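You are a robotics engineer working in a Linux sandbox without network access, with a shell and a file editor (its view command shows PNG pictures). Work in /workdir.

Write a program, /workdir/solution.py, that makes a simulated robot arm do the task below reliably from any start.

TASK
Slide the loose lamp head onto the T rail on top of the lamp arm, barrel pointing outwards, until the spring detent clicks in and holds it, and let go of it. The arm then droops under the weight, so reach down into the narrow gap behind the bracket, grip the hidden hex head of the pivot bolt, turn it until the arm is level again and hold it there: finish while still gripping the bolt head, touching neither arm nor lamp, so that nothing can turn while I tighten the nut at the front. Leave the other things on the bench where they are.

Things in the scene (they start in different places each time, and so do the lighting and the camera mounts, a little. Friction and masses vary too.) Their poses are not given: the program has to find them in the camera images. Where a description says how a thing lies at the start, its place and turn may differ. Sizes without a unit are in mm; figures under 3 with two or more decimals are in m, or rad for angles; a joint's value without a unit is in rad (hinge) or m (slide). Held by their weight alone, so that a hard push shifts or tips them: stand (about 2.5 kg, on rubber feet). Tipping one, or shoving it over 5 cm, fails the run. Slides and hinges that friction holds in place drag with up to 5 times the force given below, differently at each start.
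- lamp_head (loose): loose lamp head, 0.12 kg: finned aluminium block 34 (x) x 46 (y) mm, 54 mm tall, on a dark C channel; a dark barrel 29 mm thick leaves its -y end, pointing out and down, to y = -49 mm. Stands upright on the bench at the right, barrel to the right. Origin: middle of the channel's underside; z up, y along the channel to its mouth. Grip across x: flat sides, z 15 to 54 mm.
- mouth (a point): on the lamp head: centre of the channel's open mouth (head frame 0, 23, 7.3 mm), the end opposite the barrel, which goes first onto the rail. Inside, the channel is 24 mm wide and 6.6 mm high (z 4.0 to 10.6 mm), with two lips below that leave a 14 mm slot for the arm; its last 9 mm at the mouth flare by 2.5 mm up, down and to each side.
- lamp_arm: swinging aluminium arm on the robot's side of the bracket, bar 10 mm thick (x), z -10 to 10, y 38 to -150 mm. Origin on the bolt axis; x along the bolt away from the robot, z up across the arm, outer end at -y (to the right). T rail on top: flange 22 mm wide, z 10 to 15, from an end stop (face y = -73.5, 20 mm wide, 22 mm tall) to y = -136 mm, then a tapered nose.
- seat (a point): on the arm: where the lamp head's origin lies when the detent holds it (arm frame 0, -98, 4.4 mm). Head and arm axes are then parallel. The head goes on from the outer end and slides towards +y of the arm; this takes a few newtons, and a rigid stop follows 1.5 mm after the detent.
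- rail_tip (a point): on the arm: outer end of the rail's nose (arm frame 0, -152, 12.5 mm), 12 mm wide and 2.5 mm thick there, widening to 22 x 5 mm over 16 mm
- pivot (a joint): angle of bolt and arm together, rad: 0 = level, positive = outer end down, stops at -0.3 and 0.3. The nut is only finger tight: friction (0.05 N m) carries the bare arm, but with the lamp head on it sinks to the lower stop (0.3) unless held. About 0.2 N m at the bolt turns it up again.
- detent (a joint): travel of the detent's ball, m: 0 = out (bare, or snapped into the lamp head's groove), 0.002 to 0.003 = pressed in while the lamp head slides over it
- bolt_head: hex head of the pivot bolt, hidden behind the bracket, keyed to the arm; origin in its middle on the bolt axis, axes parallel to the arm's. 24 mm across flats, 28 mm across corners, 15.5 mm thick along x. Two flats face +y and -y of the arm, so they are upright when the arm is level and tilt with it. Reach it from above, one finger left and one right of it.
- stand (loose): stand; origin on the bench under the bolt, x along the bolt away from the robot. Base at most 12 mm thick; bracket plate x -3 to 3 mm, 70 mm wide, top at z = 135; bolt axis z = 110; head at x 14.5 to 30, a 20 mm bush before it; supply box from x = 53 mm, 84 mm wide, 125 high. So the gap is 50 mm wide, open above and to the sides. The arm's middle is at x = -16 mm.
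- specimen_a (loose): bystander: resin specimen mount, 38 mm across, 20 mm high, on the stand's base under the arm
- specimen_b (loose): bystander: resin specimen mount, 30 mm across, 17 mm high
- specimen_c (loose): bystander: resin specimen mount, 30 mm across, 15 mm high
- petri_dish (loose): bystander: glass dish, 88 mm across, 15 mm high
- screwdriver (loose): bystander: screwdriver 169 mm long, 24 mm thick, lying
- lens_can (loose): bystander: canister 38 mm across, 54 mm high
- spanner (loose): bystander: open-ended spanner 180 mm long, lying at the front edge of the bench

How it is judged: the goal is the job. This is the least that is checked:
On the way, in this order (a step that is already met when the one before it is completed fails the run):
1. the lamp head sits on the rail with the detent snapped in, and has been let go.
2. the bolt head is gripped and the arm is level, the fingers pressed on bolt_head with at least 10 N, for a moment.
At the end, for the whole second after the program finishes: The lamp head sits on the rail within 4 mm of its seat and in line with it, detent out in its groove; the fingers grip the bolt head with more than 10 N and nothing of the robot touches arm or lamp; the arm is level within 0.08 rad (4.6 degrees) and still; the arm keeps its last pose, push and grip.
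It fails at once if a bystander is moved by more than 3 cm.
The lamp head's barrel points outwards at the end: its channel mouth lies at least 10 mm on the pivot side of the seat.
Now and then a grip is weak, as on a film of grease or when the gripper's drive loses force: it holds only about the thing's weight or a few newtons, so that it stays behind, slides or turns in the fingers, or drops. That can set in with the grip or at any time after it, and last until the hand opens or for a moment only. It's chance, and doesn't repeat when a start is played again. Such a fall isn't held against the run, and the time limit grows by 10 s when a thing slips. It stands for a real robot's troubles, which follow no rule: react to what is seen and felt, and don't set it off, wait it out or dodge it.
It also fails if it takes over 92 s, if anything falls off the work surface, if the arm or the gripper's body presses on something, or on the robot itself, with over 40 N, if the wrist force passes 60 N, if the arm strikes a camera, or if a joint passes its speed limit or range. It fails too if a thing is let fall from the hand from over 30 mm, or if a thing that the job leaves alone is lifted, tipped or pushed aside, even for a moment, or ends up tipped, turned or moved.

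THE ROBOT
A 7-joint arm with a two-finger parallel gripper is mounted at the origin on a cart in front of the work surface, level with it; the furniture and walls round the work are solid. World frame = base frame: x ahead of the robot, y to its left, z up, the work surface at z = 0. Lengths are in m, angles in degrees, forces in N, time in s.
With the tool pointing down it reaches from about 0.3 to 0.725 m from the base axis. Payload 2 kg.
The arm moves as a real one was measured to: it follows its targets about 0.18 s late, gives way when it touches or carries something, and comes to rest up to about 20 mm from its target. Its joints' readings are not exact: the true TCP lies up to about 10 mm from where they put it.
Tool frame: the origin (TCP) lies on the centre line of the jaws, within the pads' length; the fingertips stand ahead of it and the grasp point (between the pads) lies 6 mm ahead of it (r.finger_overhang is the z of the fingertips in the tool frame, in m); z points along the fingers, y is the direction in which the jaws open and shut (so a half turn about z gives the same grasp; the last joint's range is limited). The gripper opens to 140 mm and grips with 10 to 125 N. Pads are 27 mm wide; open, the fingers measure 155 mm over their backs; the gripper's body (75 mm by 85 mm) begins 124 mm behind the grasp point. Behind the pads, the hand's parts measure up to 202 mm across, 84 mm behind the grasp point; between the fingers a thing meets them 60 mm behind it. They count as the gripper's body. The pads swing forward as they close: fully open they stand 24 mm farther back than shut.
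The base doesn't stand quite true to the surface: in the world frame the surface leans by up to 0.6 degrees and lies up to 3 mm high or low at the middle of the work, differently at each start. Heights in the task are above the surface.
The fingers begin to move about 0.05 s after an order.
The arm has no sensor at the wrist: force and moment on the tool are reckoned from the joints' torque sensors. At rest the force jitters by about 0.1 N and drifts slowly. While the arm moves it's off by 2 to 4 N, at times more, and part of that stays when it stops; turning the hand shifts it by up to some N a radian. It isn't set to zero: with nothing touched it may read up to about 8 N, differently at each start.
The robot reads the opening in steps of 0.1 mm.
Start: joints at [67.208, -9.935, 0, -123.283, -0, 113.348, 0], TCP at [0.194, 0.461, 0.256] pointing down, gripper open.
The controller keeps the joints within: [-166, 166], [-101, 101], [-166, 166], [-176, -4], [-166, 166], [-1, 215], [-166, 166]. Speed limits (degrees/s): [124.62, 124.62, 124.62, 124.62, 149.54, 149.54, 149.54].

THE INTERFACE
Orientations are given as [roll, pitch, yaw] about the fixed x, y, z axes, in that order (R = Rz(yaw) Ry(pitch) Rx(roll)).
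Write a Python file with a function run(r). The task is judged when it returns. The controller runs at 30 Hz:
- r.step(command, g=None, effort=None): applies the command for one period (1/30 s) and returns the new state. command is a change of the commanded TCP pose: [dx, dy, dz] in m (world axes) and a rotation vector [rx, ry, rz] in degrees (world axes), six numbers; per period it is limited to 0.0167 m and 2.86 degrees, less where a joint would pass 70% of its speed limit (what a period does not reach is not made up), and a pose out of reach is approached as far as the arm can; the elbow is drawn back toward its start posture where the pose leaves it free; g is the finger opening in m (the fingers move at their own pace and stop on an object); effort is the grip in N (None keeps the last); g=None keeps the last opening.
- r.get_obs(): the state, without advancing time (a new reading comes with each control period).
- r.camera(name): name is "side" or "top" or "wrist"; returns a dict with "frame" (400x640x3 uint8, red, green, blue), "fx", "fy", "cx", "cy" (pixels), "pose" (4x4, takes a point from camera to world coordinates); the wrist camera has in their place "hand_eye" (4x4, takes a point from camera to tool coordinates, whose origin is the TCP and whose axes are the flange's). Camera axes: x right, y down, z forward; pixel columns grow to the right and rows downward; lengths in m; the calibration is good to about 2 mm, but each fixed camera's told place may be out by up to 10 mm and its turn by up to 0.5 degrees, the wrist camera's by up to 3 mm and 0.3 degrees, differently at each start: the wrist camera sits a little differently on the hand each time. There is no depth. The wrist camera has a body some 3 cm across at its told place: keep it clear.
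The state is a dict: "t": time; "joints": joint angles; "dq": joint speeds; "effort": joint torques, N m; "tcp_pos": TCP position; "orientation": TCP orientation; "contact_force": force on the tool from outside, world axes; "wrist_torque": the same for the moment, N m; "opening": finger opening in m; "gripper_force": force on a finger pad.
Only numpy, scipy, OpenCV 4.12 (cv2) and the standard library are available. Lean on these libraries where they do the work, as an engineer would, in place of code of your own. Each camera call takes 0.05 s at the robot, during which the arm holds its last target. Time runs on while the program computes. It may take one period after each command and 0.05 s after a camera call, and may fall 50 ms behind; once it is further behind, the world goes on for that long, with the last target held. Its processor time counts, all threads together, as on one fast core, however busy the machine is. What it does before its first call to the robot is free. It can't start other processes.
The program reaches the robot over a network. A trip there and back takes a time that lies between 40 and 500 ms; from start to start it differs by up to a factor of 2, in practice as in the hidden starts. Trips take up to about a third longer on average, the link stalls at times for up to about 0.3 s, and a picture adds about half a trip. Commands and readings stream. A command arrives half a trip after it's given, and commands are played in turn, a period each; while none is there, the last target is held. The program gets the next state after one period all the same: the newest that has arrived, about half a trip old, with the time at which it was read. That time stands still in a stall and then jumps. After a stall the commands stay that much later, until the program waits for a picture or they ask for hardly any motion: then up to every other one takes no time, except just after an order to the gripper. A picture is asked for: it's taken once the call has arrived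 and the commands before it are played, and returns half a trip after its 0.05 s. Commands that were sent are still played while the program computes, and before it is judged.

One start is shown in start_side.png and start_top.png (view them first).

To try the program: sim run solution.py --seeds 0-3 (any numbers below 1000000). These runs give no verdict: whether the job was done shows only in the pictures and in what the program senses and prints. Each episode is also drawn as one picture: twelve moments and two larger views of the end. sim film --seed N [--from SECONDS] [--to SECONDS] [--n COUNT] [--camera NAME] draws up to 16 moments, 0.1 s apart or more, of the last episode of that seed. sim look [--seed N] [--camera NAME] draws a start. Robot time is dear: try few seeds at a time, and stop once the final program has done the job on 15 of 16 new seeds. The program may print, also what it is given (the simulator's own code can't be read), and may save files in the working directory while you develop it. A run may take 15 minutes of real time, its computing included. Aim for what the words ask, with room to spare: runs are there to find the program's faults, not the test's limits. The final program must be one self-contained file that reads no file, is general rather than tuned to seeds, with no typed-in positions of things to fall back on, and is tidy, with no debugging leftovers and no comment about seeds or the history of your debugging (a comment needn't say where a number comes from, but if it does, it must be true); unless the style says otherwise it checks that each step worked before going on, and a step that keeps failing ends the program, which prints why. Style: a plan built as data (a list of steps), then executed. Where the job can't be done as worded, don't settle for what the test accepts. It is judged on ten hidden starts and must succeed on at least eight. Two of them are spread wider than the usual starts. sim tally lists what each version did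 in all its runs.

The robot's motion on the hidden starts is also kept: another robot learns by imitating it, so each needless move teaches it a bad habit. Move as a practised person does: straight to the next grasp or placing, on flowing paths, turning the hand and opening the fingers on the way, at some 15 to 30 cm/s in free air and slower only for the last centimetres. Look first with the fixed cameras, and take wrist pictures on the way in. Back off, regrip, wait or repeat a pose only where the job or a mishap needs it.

View /workdir/start_side.png

View /workdir/start_top.png

```bash
cd /workdir; ls -la; sim --help; sim run --help; sim look --help; sim film --help; nproc; python3 -c "import sys,numpy,scipy,cv2;print(sys.version,numpy.__version__,scipy.__version__,cv2.__version__)"; python3 -c "import matplotlib"
```

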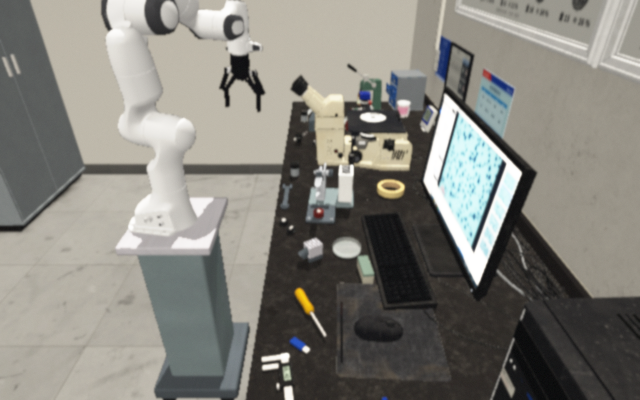

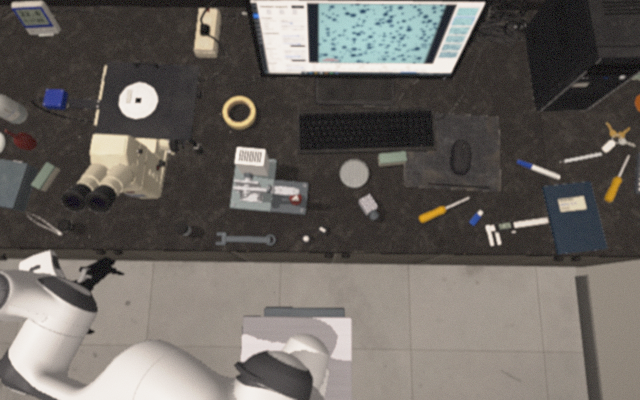

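```text
total 776
drwxr-xr-x  3 agent agent   4096 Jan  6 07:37 .
drwxr-xr-x 23 root  root    4096 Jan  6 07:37 ..
drwxr-xr-x  2 agent agent   4096 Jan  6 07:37 pics
-rw-r--r--  1 agent agent 337964 Jan  1  1970 start_side.png
-rw-r--r--  1 agent agent 440241 Jan  1  1970 start_top.png
usage: sim [-h] {run,look,film,tally} ...

positional arguments:
  {run,look,film,tally}

options:
  -h, --help            show this help message and exit
usage: sim run [-h] [--seeds SEEDS] [--film] program

positional arguments:
  program

options:
  -h, --help     show this help message and exit
  --seeds SEEDS
  --film
usage: sim look [-h] [--seed SEED] [--camera CAMERA]

options:
  -h, --help       show this help message and exit
  --seed SEED
  --camera CAMERA
usage: sim film [-h] [--seed SEED] [--from START] [--to STOP] [--n N]
                [--camera CAMERA]

options:
  -h, --help       show this help message and exit
  --seed SEED
  --from START
  --to STOP
  --n N
  --camera CAMERA
4
3.13.15 (main, Aug  5 2026, 12:25:43) [GCC 15.3.0] 2.3.5 1.16.1 4.12.0
Traceback (most recent call last):
  File "<string>", line 1, in <module>
    import matplotlib
ModuleNotFoundError: No module named 'matplotlib'
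```

```bash
cd /workdir; sim look --seed 1 --camera wrist; sim look --seed 1 --camera top; sim look --seed 2; ls -la pics; sim tally
python3 -c "
import cv2
a=cv2.imread('start_top.png');b=cv2.imread('start_side.png')
cv2.imwrite('/tmp/a.png',cv2.resize(a[130:260,200:400],None,fx=6,fy=6,interpolation=cv2.INTER_CUBIC))
cv2.imwrite('/tmp/b.png',cv2.resize(b[140:280,250:400],None,fx=6,fy=6,interpolation=cv2.INTER_CUBIC))
"
```

View /tmp/a.png

View /tmp/b.png

```text
picture: /workdir/pics/look_1.png
picture: /workdir/pics/look_2.png
picture: /workdir/pics/look_3.png
total 1204
drwxr-xr-x 2 agent agent   4096 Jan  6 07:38 .
drwxr-xr-x 3 agent agent   4096 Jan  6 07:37 ..
-rw-r--r-- 1 agent agent 434460 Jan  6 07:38 look_1.png
-rw-r--r-- 1 agent agent 439173 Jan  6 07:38 look_2.png
-rw-r--r-- 1 agent agent 340749 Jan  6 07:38 look_3.png
no runs yet
```

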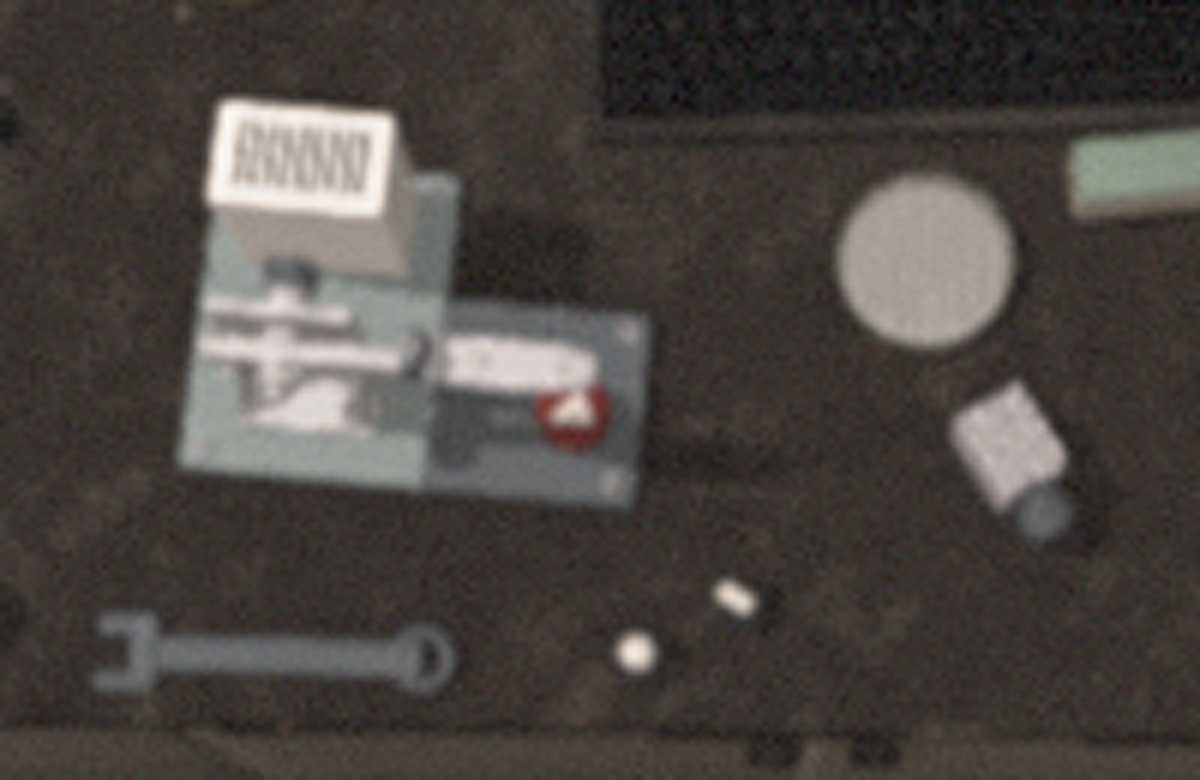

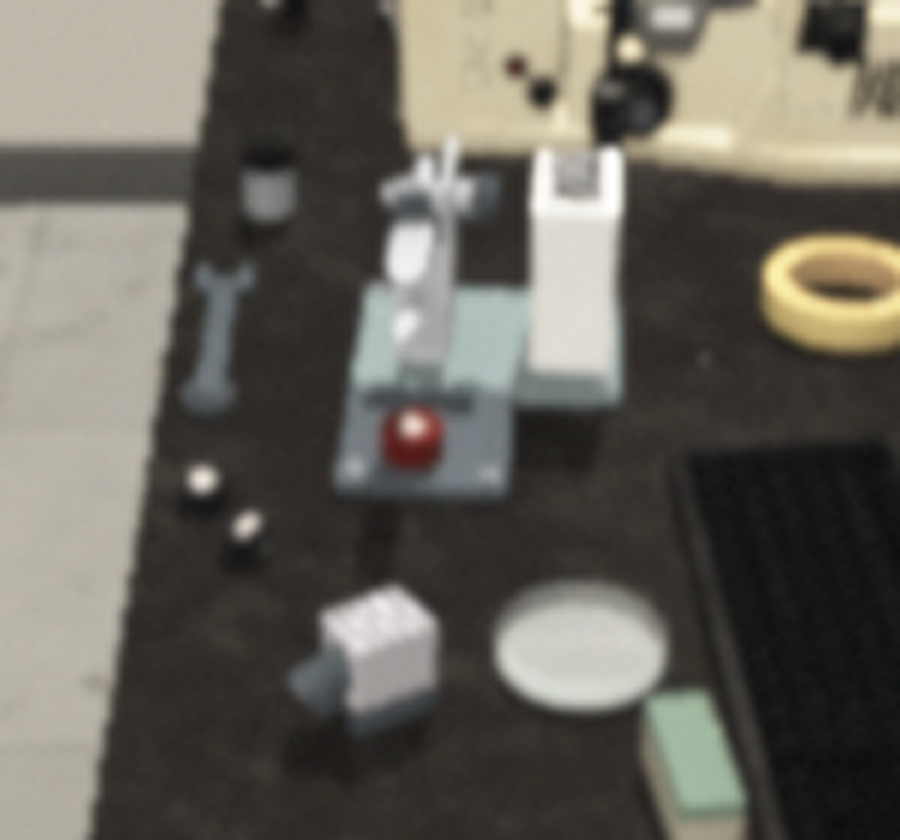

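View /workdir/pics/look_1.png

View /workdir/pics/look_2.png

View /workdir/pics/look_3.png

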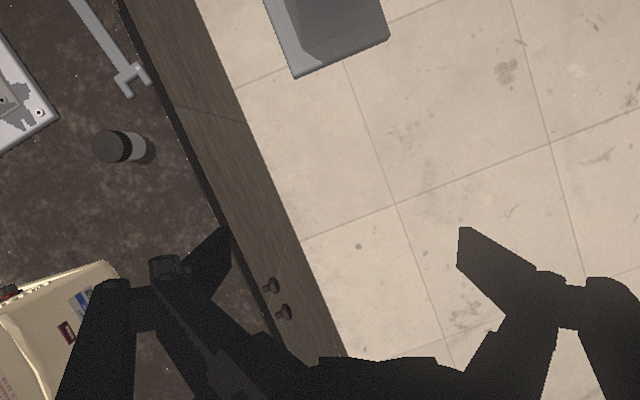

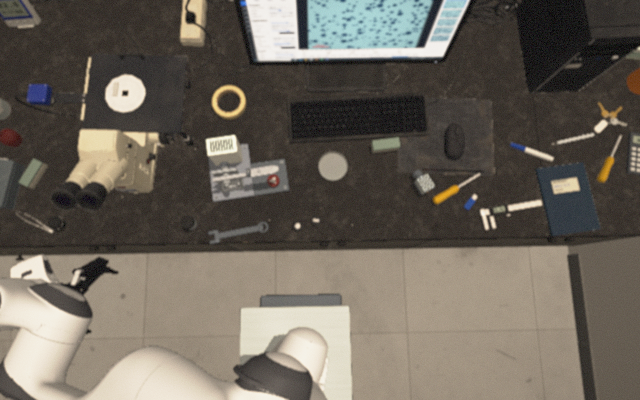

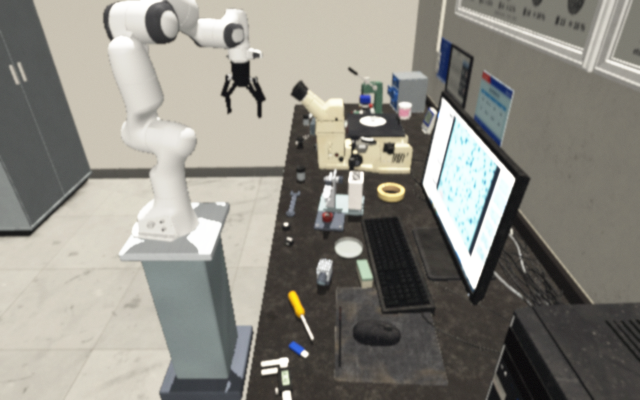

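```bash
mkdir -p /workdir/dev/data; cd /workdir; cat > dev/probe0.py <<'E'
import numpy as np, pickle, time, os
def run(r):
    np.set_printoptions(precision=4,suppress=True)
    print(r.get_obs(), r.finger_overhang, [a for a in dir(r) if not a.startswith('_')])
    d={}
    for n in ('top','side','wrist'):
        c=r.camera(n); d[n]=c
        print(n,{k:v for k,v in c.items() if k!='frame'}, r.get_obs()['t'])
    k=len([f for f in os.listdir('/workdir/dev/data') if f.startswith('start')])
    pickle.dump(d,open('/workdir/dev/data/start%d_%d.pkl'%(k,os.getpid()),'wb'))
E
sim run dev/probe0.py --seeds 0-1; ls dev/data; sim tally
```

```bash
cd /workdir; for s in 3 4 5 6 7 8 9 10 11 12 13 14; do p=$(sim look --seed $s --camera top | awk '{print $2}'); cp $p dev/data/top_$s.png; done
python3 -c "
import cv2,numpy as np
t=[cv2.resize(cv2.imread(f'dev/data/top_{s}.png')[110:270,170:470],None,fx=2,fy=2,interpolation=cv2.INTER_CUBIC) for s in range(3,15)]
cv2.imwrite('/tmp/a.png',np.vstack([np.hstack(t[i:i+3]) for i in range(0,12,3)]))"
```

View /tmp/a.png

```text
seed 0: ran (3.56 s)
  peaks (forces smoothed over 0.04 s; joint_speed as a share of its limit): {'wrist_N': 0.08, 'joint_speed': 0.0}
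  printed:
    {'t': 0.0, 'joints': array([  67.2073,   -9.5531,    0.0012, -123.2755,   -0.    ,  113.3552,
              0.0012]), 'dq': array([-0.056 , -0.0205, -0.0433,  0.0171,  0.0288,  0.1233,  0.0202]), 'effort': array([  0.4737, -28.725 ,   0.2667,  25.219 ,   0.9321,   2.2705,
            -0.1292]), 'tcp_pos': array([0.1935, 0.4606, 0.2529]), 'orientation': array([179.9998,   0.3672,  67.2074]), 'contact_force': array([ 1.8029,  2.2672, -3.7212]), 'wrist_torque': array([ 0.2801, -0.464 , -0.148 ]), 'gripper_force': 0.0, 'opening': 0.13994399999999999} 0.025 ['MotionError', 'camera', 'finger_overhang', 'get_obs', 'step']
    top {'fx': 460.9278749605649, 'fy': 460.9278749605649, 'cx': 315.37442068098113, 'cy': 194.01299261270563, 'pose': array([[-0.0071, -0.9771,  0.2125,  0.2148],
           [-1.    ,  0.0079,  0.0032, -0.0476],
           [-0.0048, -0.2124, -0.9772,  1.3916],
           [ 0.    ,  0.    ,  0.    ,  1.    ]])} 0.5167
    side {'fx': 404.67345713326904, 'fy': 404.67345713326904, 'cx': 315.51409971892303, 'cy': 202.88671523183277, 'pose': array([[ 0.9997, -0.0177, -0.015 ,  0.4905],
           [ 0.0038, -0.5131,  0.8583, -1.1886],
           [-0.0229, -0.8581, -0.5129,  0.7775],
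           [ 0.    ,  0.    ,  0.    ,  1.    ]])} 1.2833
    wrist {'fx': 337.8589258340863, 'fy': 337.8589258340863, 'cx': 319.15852512186456, 'cy': 204.09898349512417, 'hand_eye': array([[-0.0004,  0.9795,  0.2015, -0.0679],
           [-1.    , -0.0002, -0.0008,  0.0183],
           [-0.0008, -0.2015,  0.9795, -0.199 ],
           [ 0.    ,  0.    ,  0.    ,  1.    ]])} 2.0333
seed 1: ran (3.53 s)
  peaks (forces smoothed over 0.04 s; joint_speed as a share of its limit): {'wrist_N': 0.08, 'joint_speed': 0.0}
  printed:
    {'t': 0.0, 'joints': array([  67.2081,   -9.5525,    0.0002, -123.2761,    0.0002,  113.3572,
             -0.0003]), 'dq': array([-0.052 , -0.0261,  0.0405,  0.052 ,  0.0229,  0.0507,  0.0269]), 'effort': array([  0.5377, -26.9149,   0.3699,  25.6149,   0.6745,   3.2477,
            -0.1366]), 'tcp_pos': array([0.1935, 0.4606, 0.2529]), 'orientation': array([-179.9998,    0.3665,   67.2085]), 'contact_force': array([ 0.0067, -3.0155, -0.9826]), 'wrist_torque': array([-0.1443,  0.0449, -0.1539]), 'gripper_force': 0.0, 'opening': 0.13994399999999999} 0.025 ['MotionError', 'camera', 'finger_overhang', 'get_obs', 'step']
    top {'fx': 460.9278749605649, 'fy': 460.9278749605649, 'cx': 315.37442068098113, 'cy': 194.01299261270563, 'pose': array([[-0.0188, -0.9833,  0.1809,  0.2209],
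           [-0.9998,  0.0183, -0.0046, -0.0482],
           [ 0.0012, -0.1809, -0.9835,  1.3832],
           [ 0.    ,  0.    ,  0.    ,  1.    ]])} 0.5333
    side {'fx': 404.67345713326904, 'fy': 404.67345713326904, 'cx': 315.51409971892303, 'cy': 202.88671523183277, 'pose': array([[ 0.9996, -0.0043, -0.0293,  0.5148],
           [ 0.0222, -0.5473,  0.8367, -1.1792],
           [-0.0197, -0.8369, -0.5469,  0.805 ],
           [ 0.    ,  0.    ,  0.    ,  1.    ]])} 1.2667
    wrist {'fx': 337.8589258340863, 'fy': 337.8589258340863, 'cx': 319.15852512186456, 'cy': 204.09898349512417, 'hand_eye': array([[-0.0004,  0.9795,  0.2015, -0.0679],
           [-1.    , -0.0002, -0.0008,  0.0183],
           [-0.0008, -0.2015,  0.9795, -0.199 ],
           [ 0.    ,  0.    ,  0.    ,  1.    ]])} 2.0
2 run
start0_936.pkl
start1_937.pkl
version 1, dev/probe0.py: 2 runs, on seeds 0-1; peak wrist force 0 N, highest fall 0 mm, largest shift of a thing to be left alone 0 mm
The program as it stands hasn't run.
```

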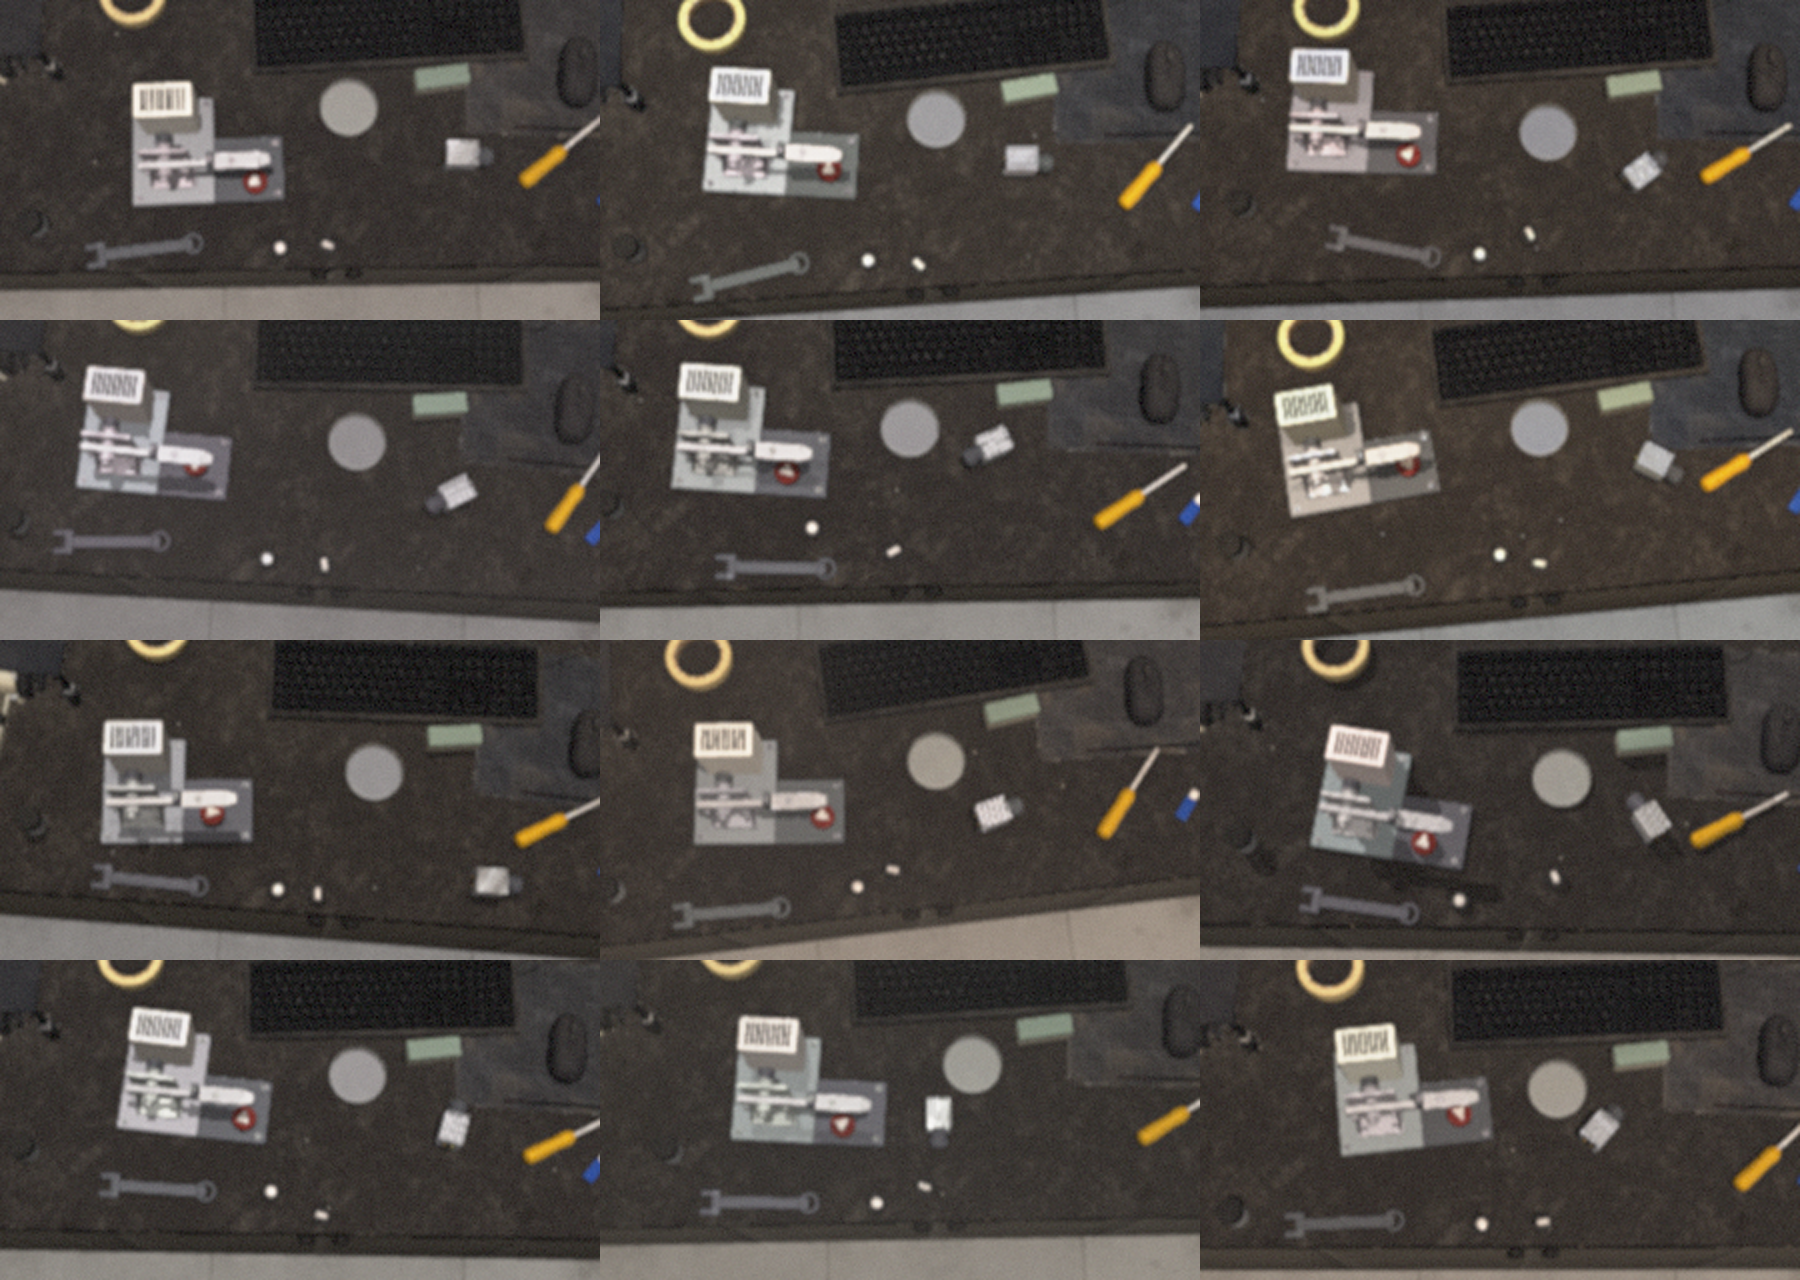

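```bash
cd /workdir; cat > dev/util.py <<'E'
import numpy as np, pickle, cv2
from scipy.spatial.transform import Rotation as Rot
np.set_printoptions(precision=4,suppress=True,linewidth=160)
def back(c,T,u,v,z):
    d=T[:3,:3]@np.array([(u-c['cx'])/c['fx'],(v-c['cy'])/c['fy'],1]); return T[:3,3]+d*(z-T[2,3])/d[2]
def tcp(o):
    T=np.eye(4);T[:3,:3]=Rot.from_euler('xyz',o['orientation'],degrees=True).as_matrix();T[:3,3]=o['tcp_pos'];return T
E
cd dev; python3 -c "
from util import *
d=pickle.load(open('data/start1_937.pkl','rb'));c=d['top']
for p in [(230,180,.135),(423,181,.054),(275,176,.125),(222,145,.125),(90,190,.3)]: print(back(c,c['pose'],*p))
d0=pickle.load(open('data/start0_936.pkl','rb'))
cv2.imwrite('/tmp/a.png',np.vstack([np.hstack([x['top']['frame'],x['side']['frame']]) for x in (d0,d)])[...,::-1])
"
```

View /tmp/a.png

```text
[0.5303 0.1962 0.135 ]
[ 0.5428 -0.3647  0.054 ]
[0.5435 0.0707 0.125 ]
[0.6369 0.2246 0.125 ]
[0.4666 0.5045 0.3   ]
```

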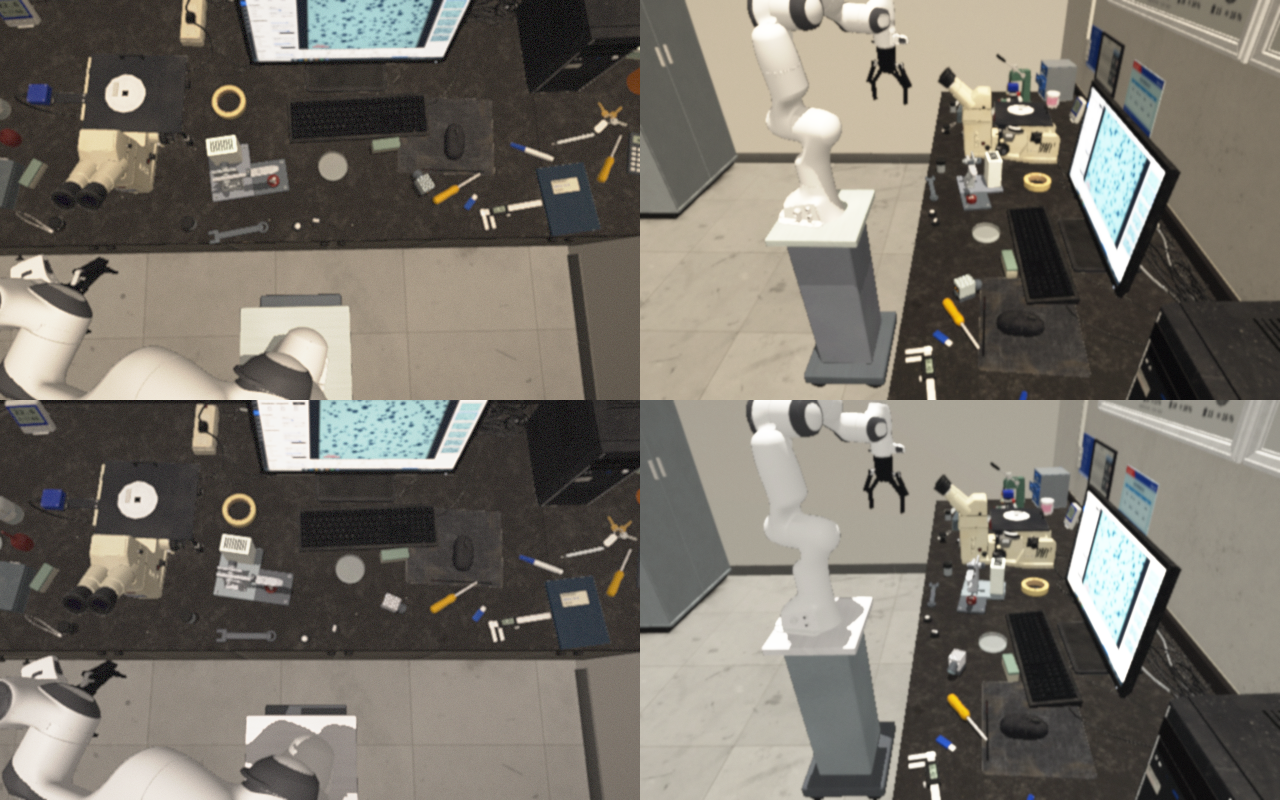

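```bash
cd /workdir/dev; mv data/start0_936.pkl data/s1.pkl; mv data/start1_937.pkl data/s0.pkl; python3 -c "
from util import *
c=pickle.load(open('data/s1.pkl','rb'))['top'];print(c['pose'][:3,3])
for p in [(230,180,.135),(423,181,.054),(275,176,.125)]: print(back(c,c['pose'],*p))
c=pickle.load(open('data/s0.pkl','rb'))['top']
for p in [(236,176,.135),(392,202,.054),(283,184,.125)]: print(back(c,c['pose'],*p))
"
```

```text
[ 0.2209 -0.0482  1.3832]
[0.4943 0.1814 0.135 ]
[ 0.4984 -0.3725  0.054 ]
[0.5056 0.0577 0.125 ]
[0.5418 0.1797 0.135 ]
[ 0.4797 -0.2696  0.054 ]
[0.5199 0.0479 0.125 ]
```

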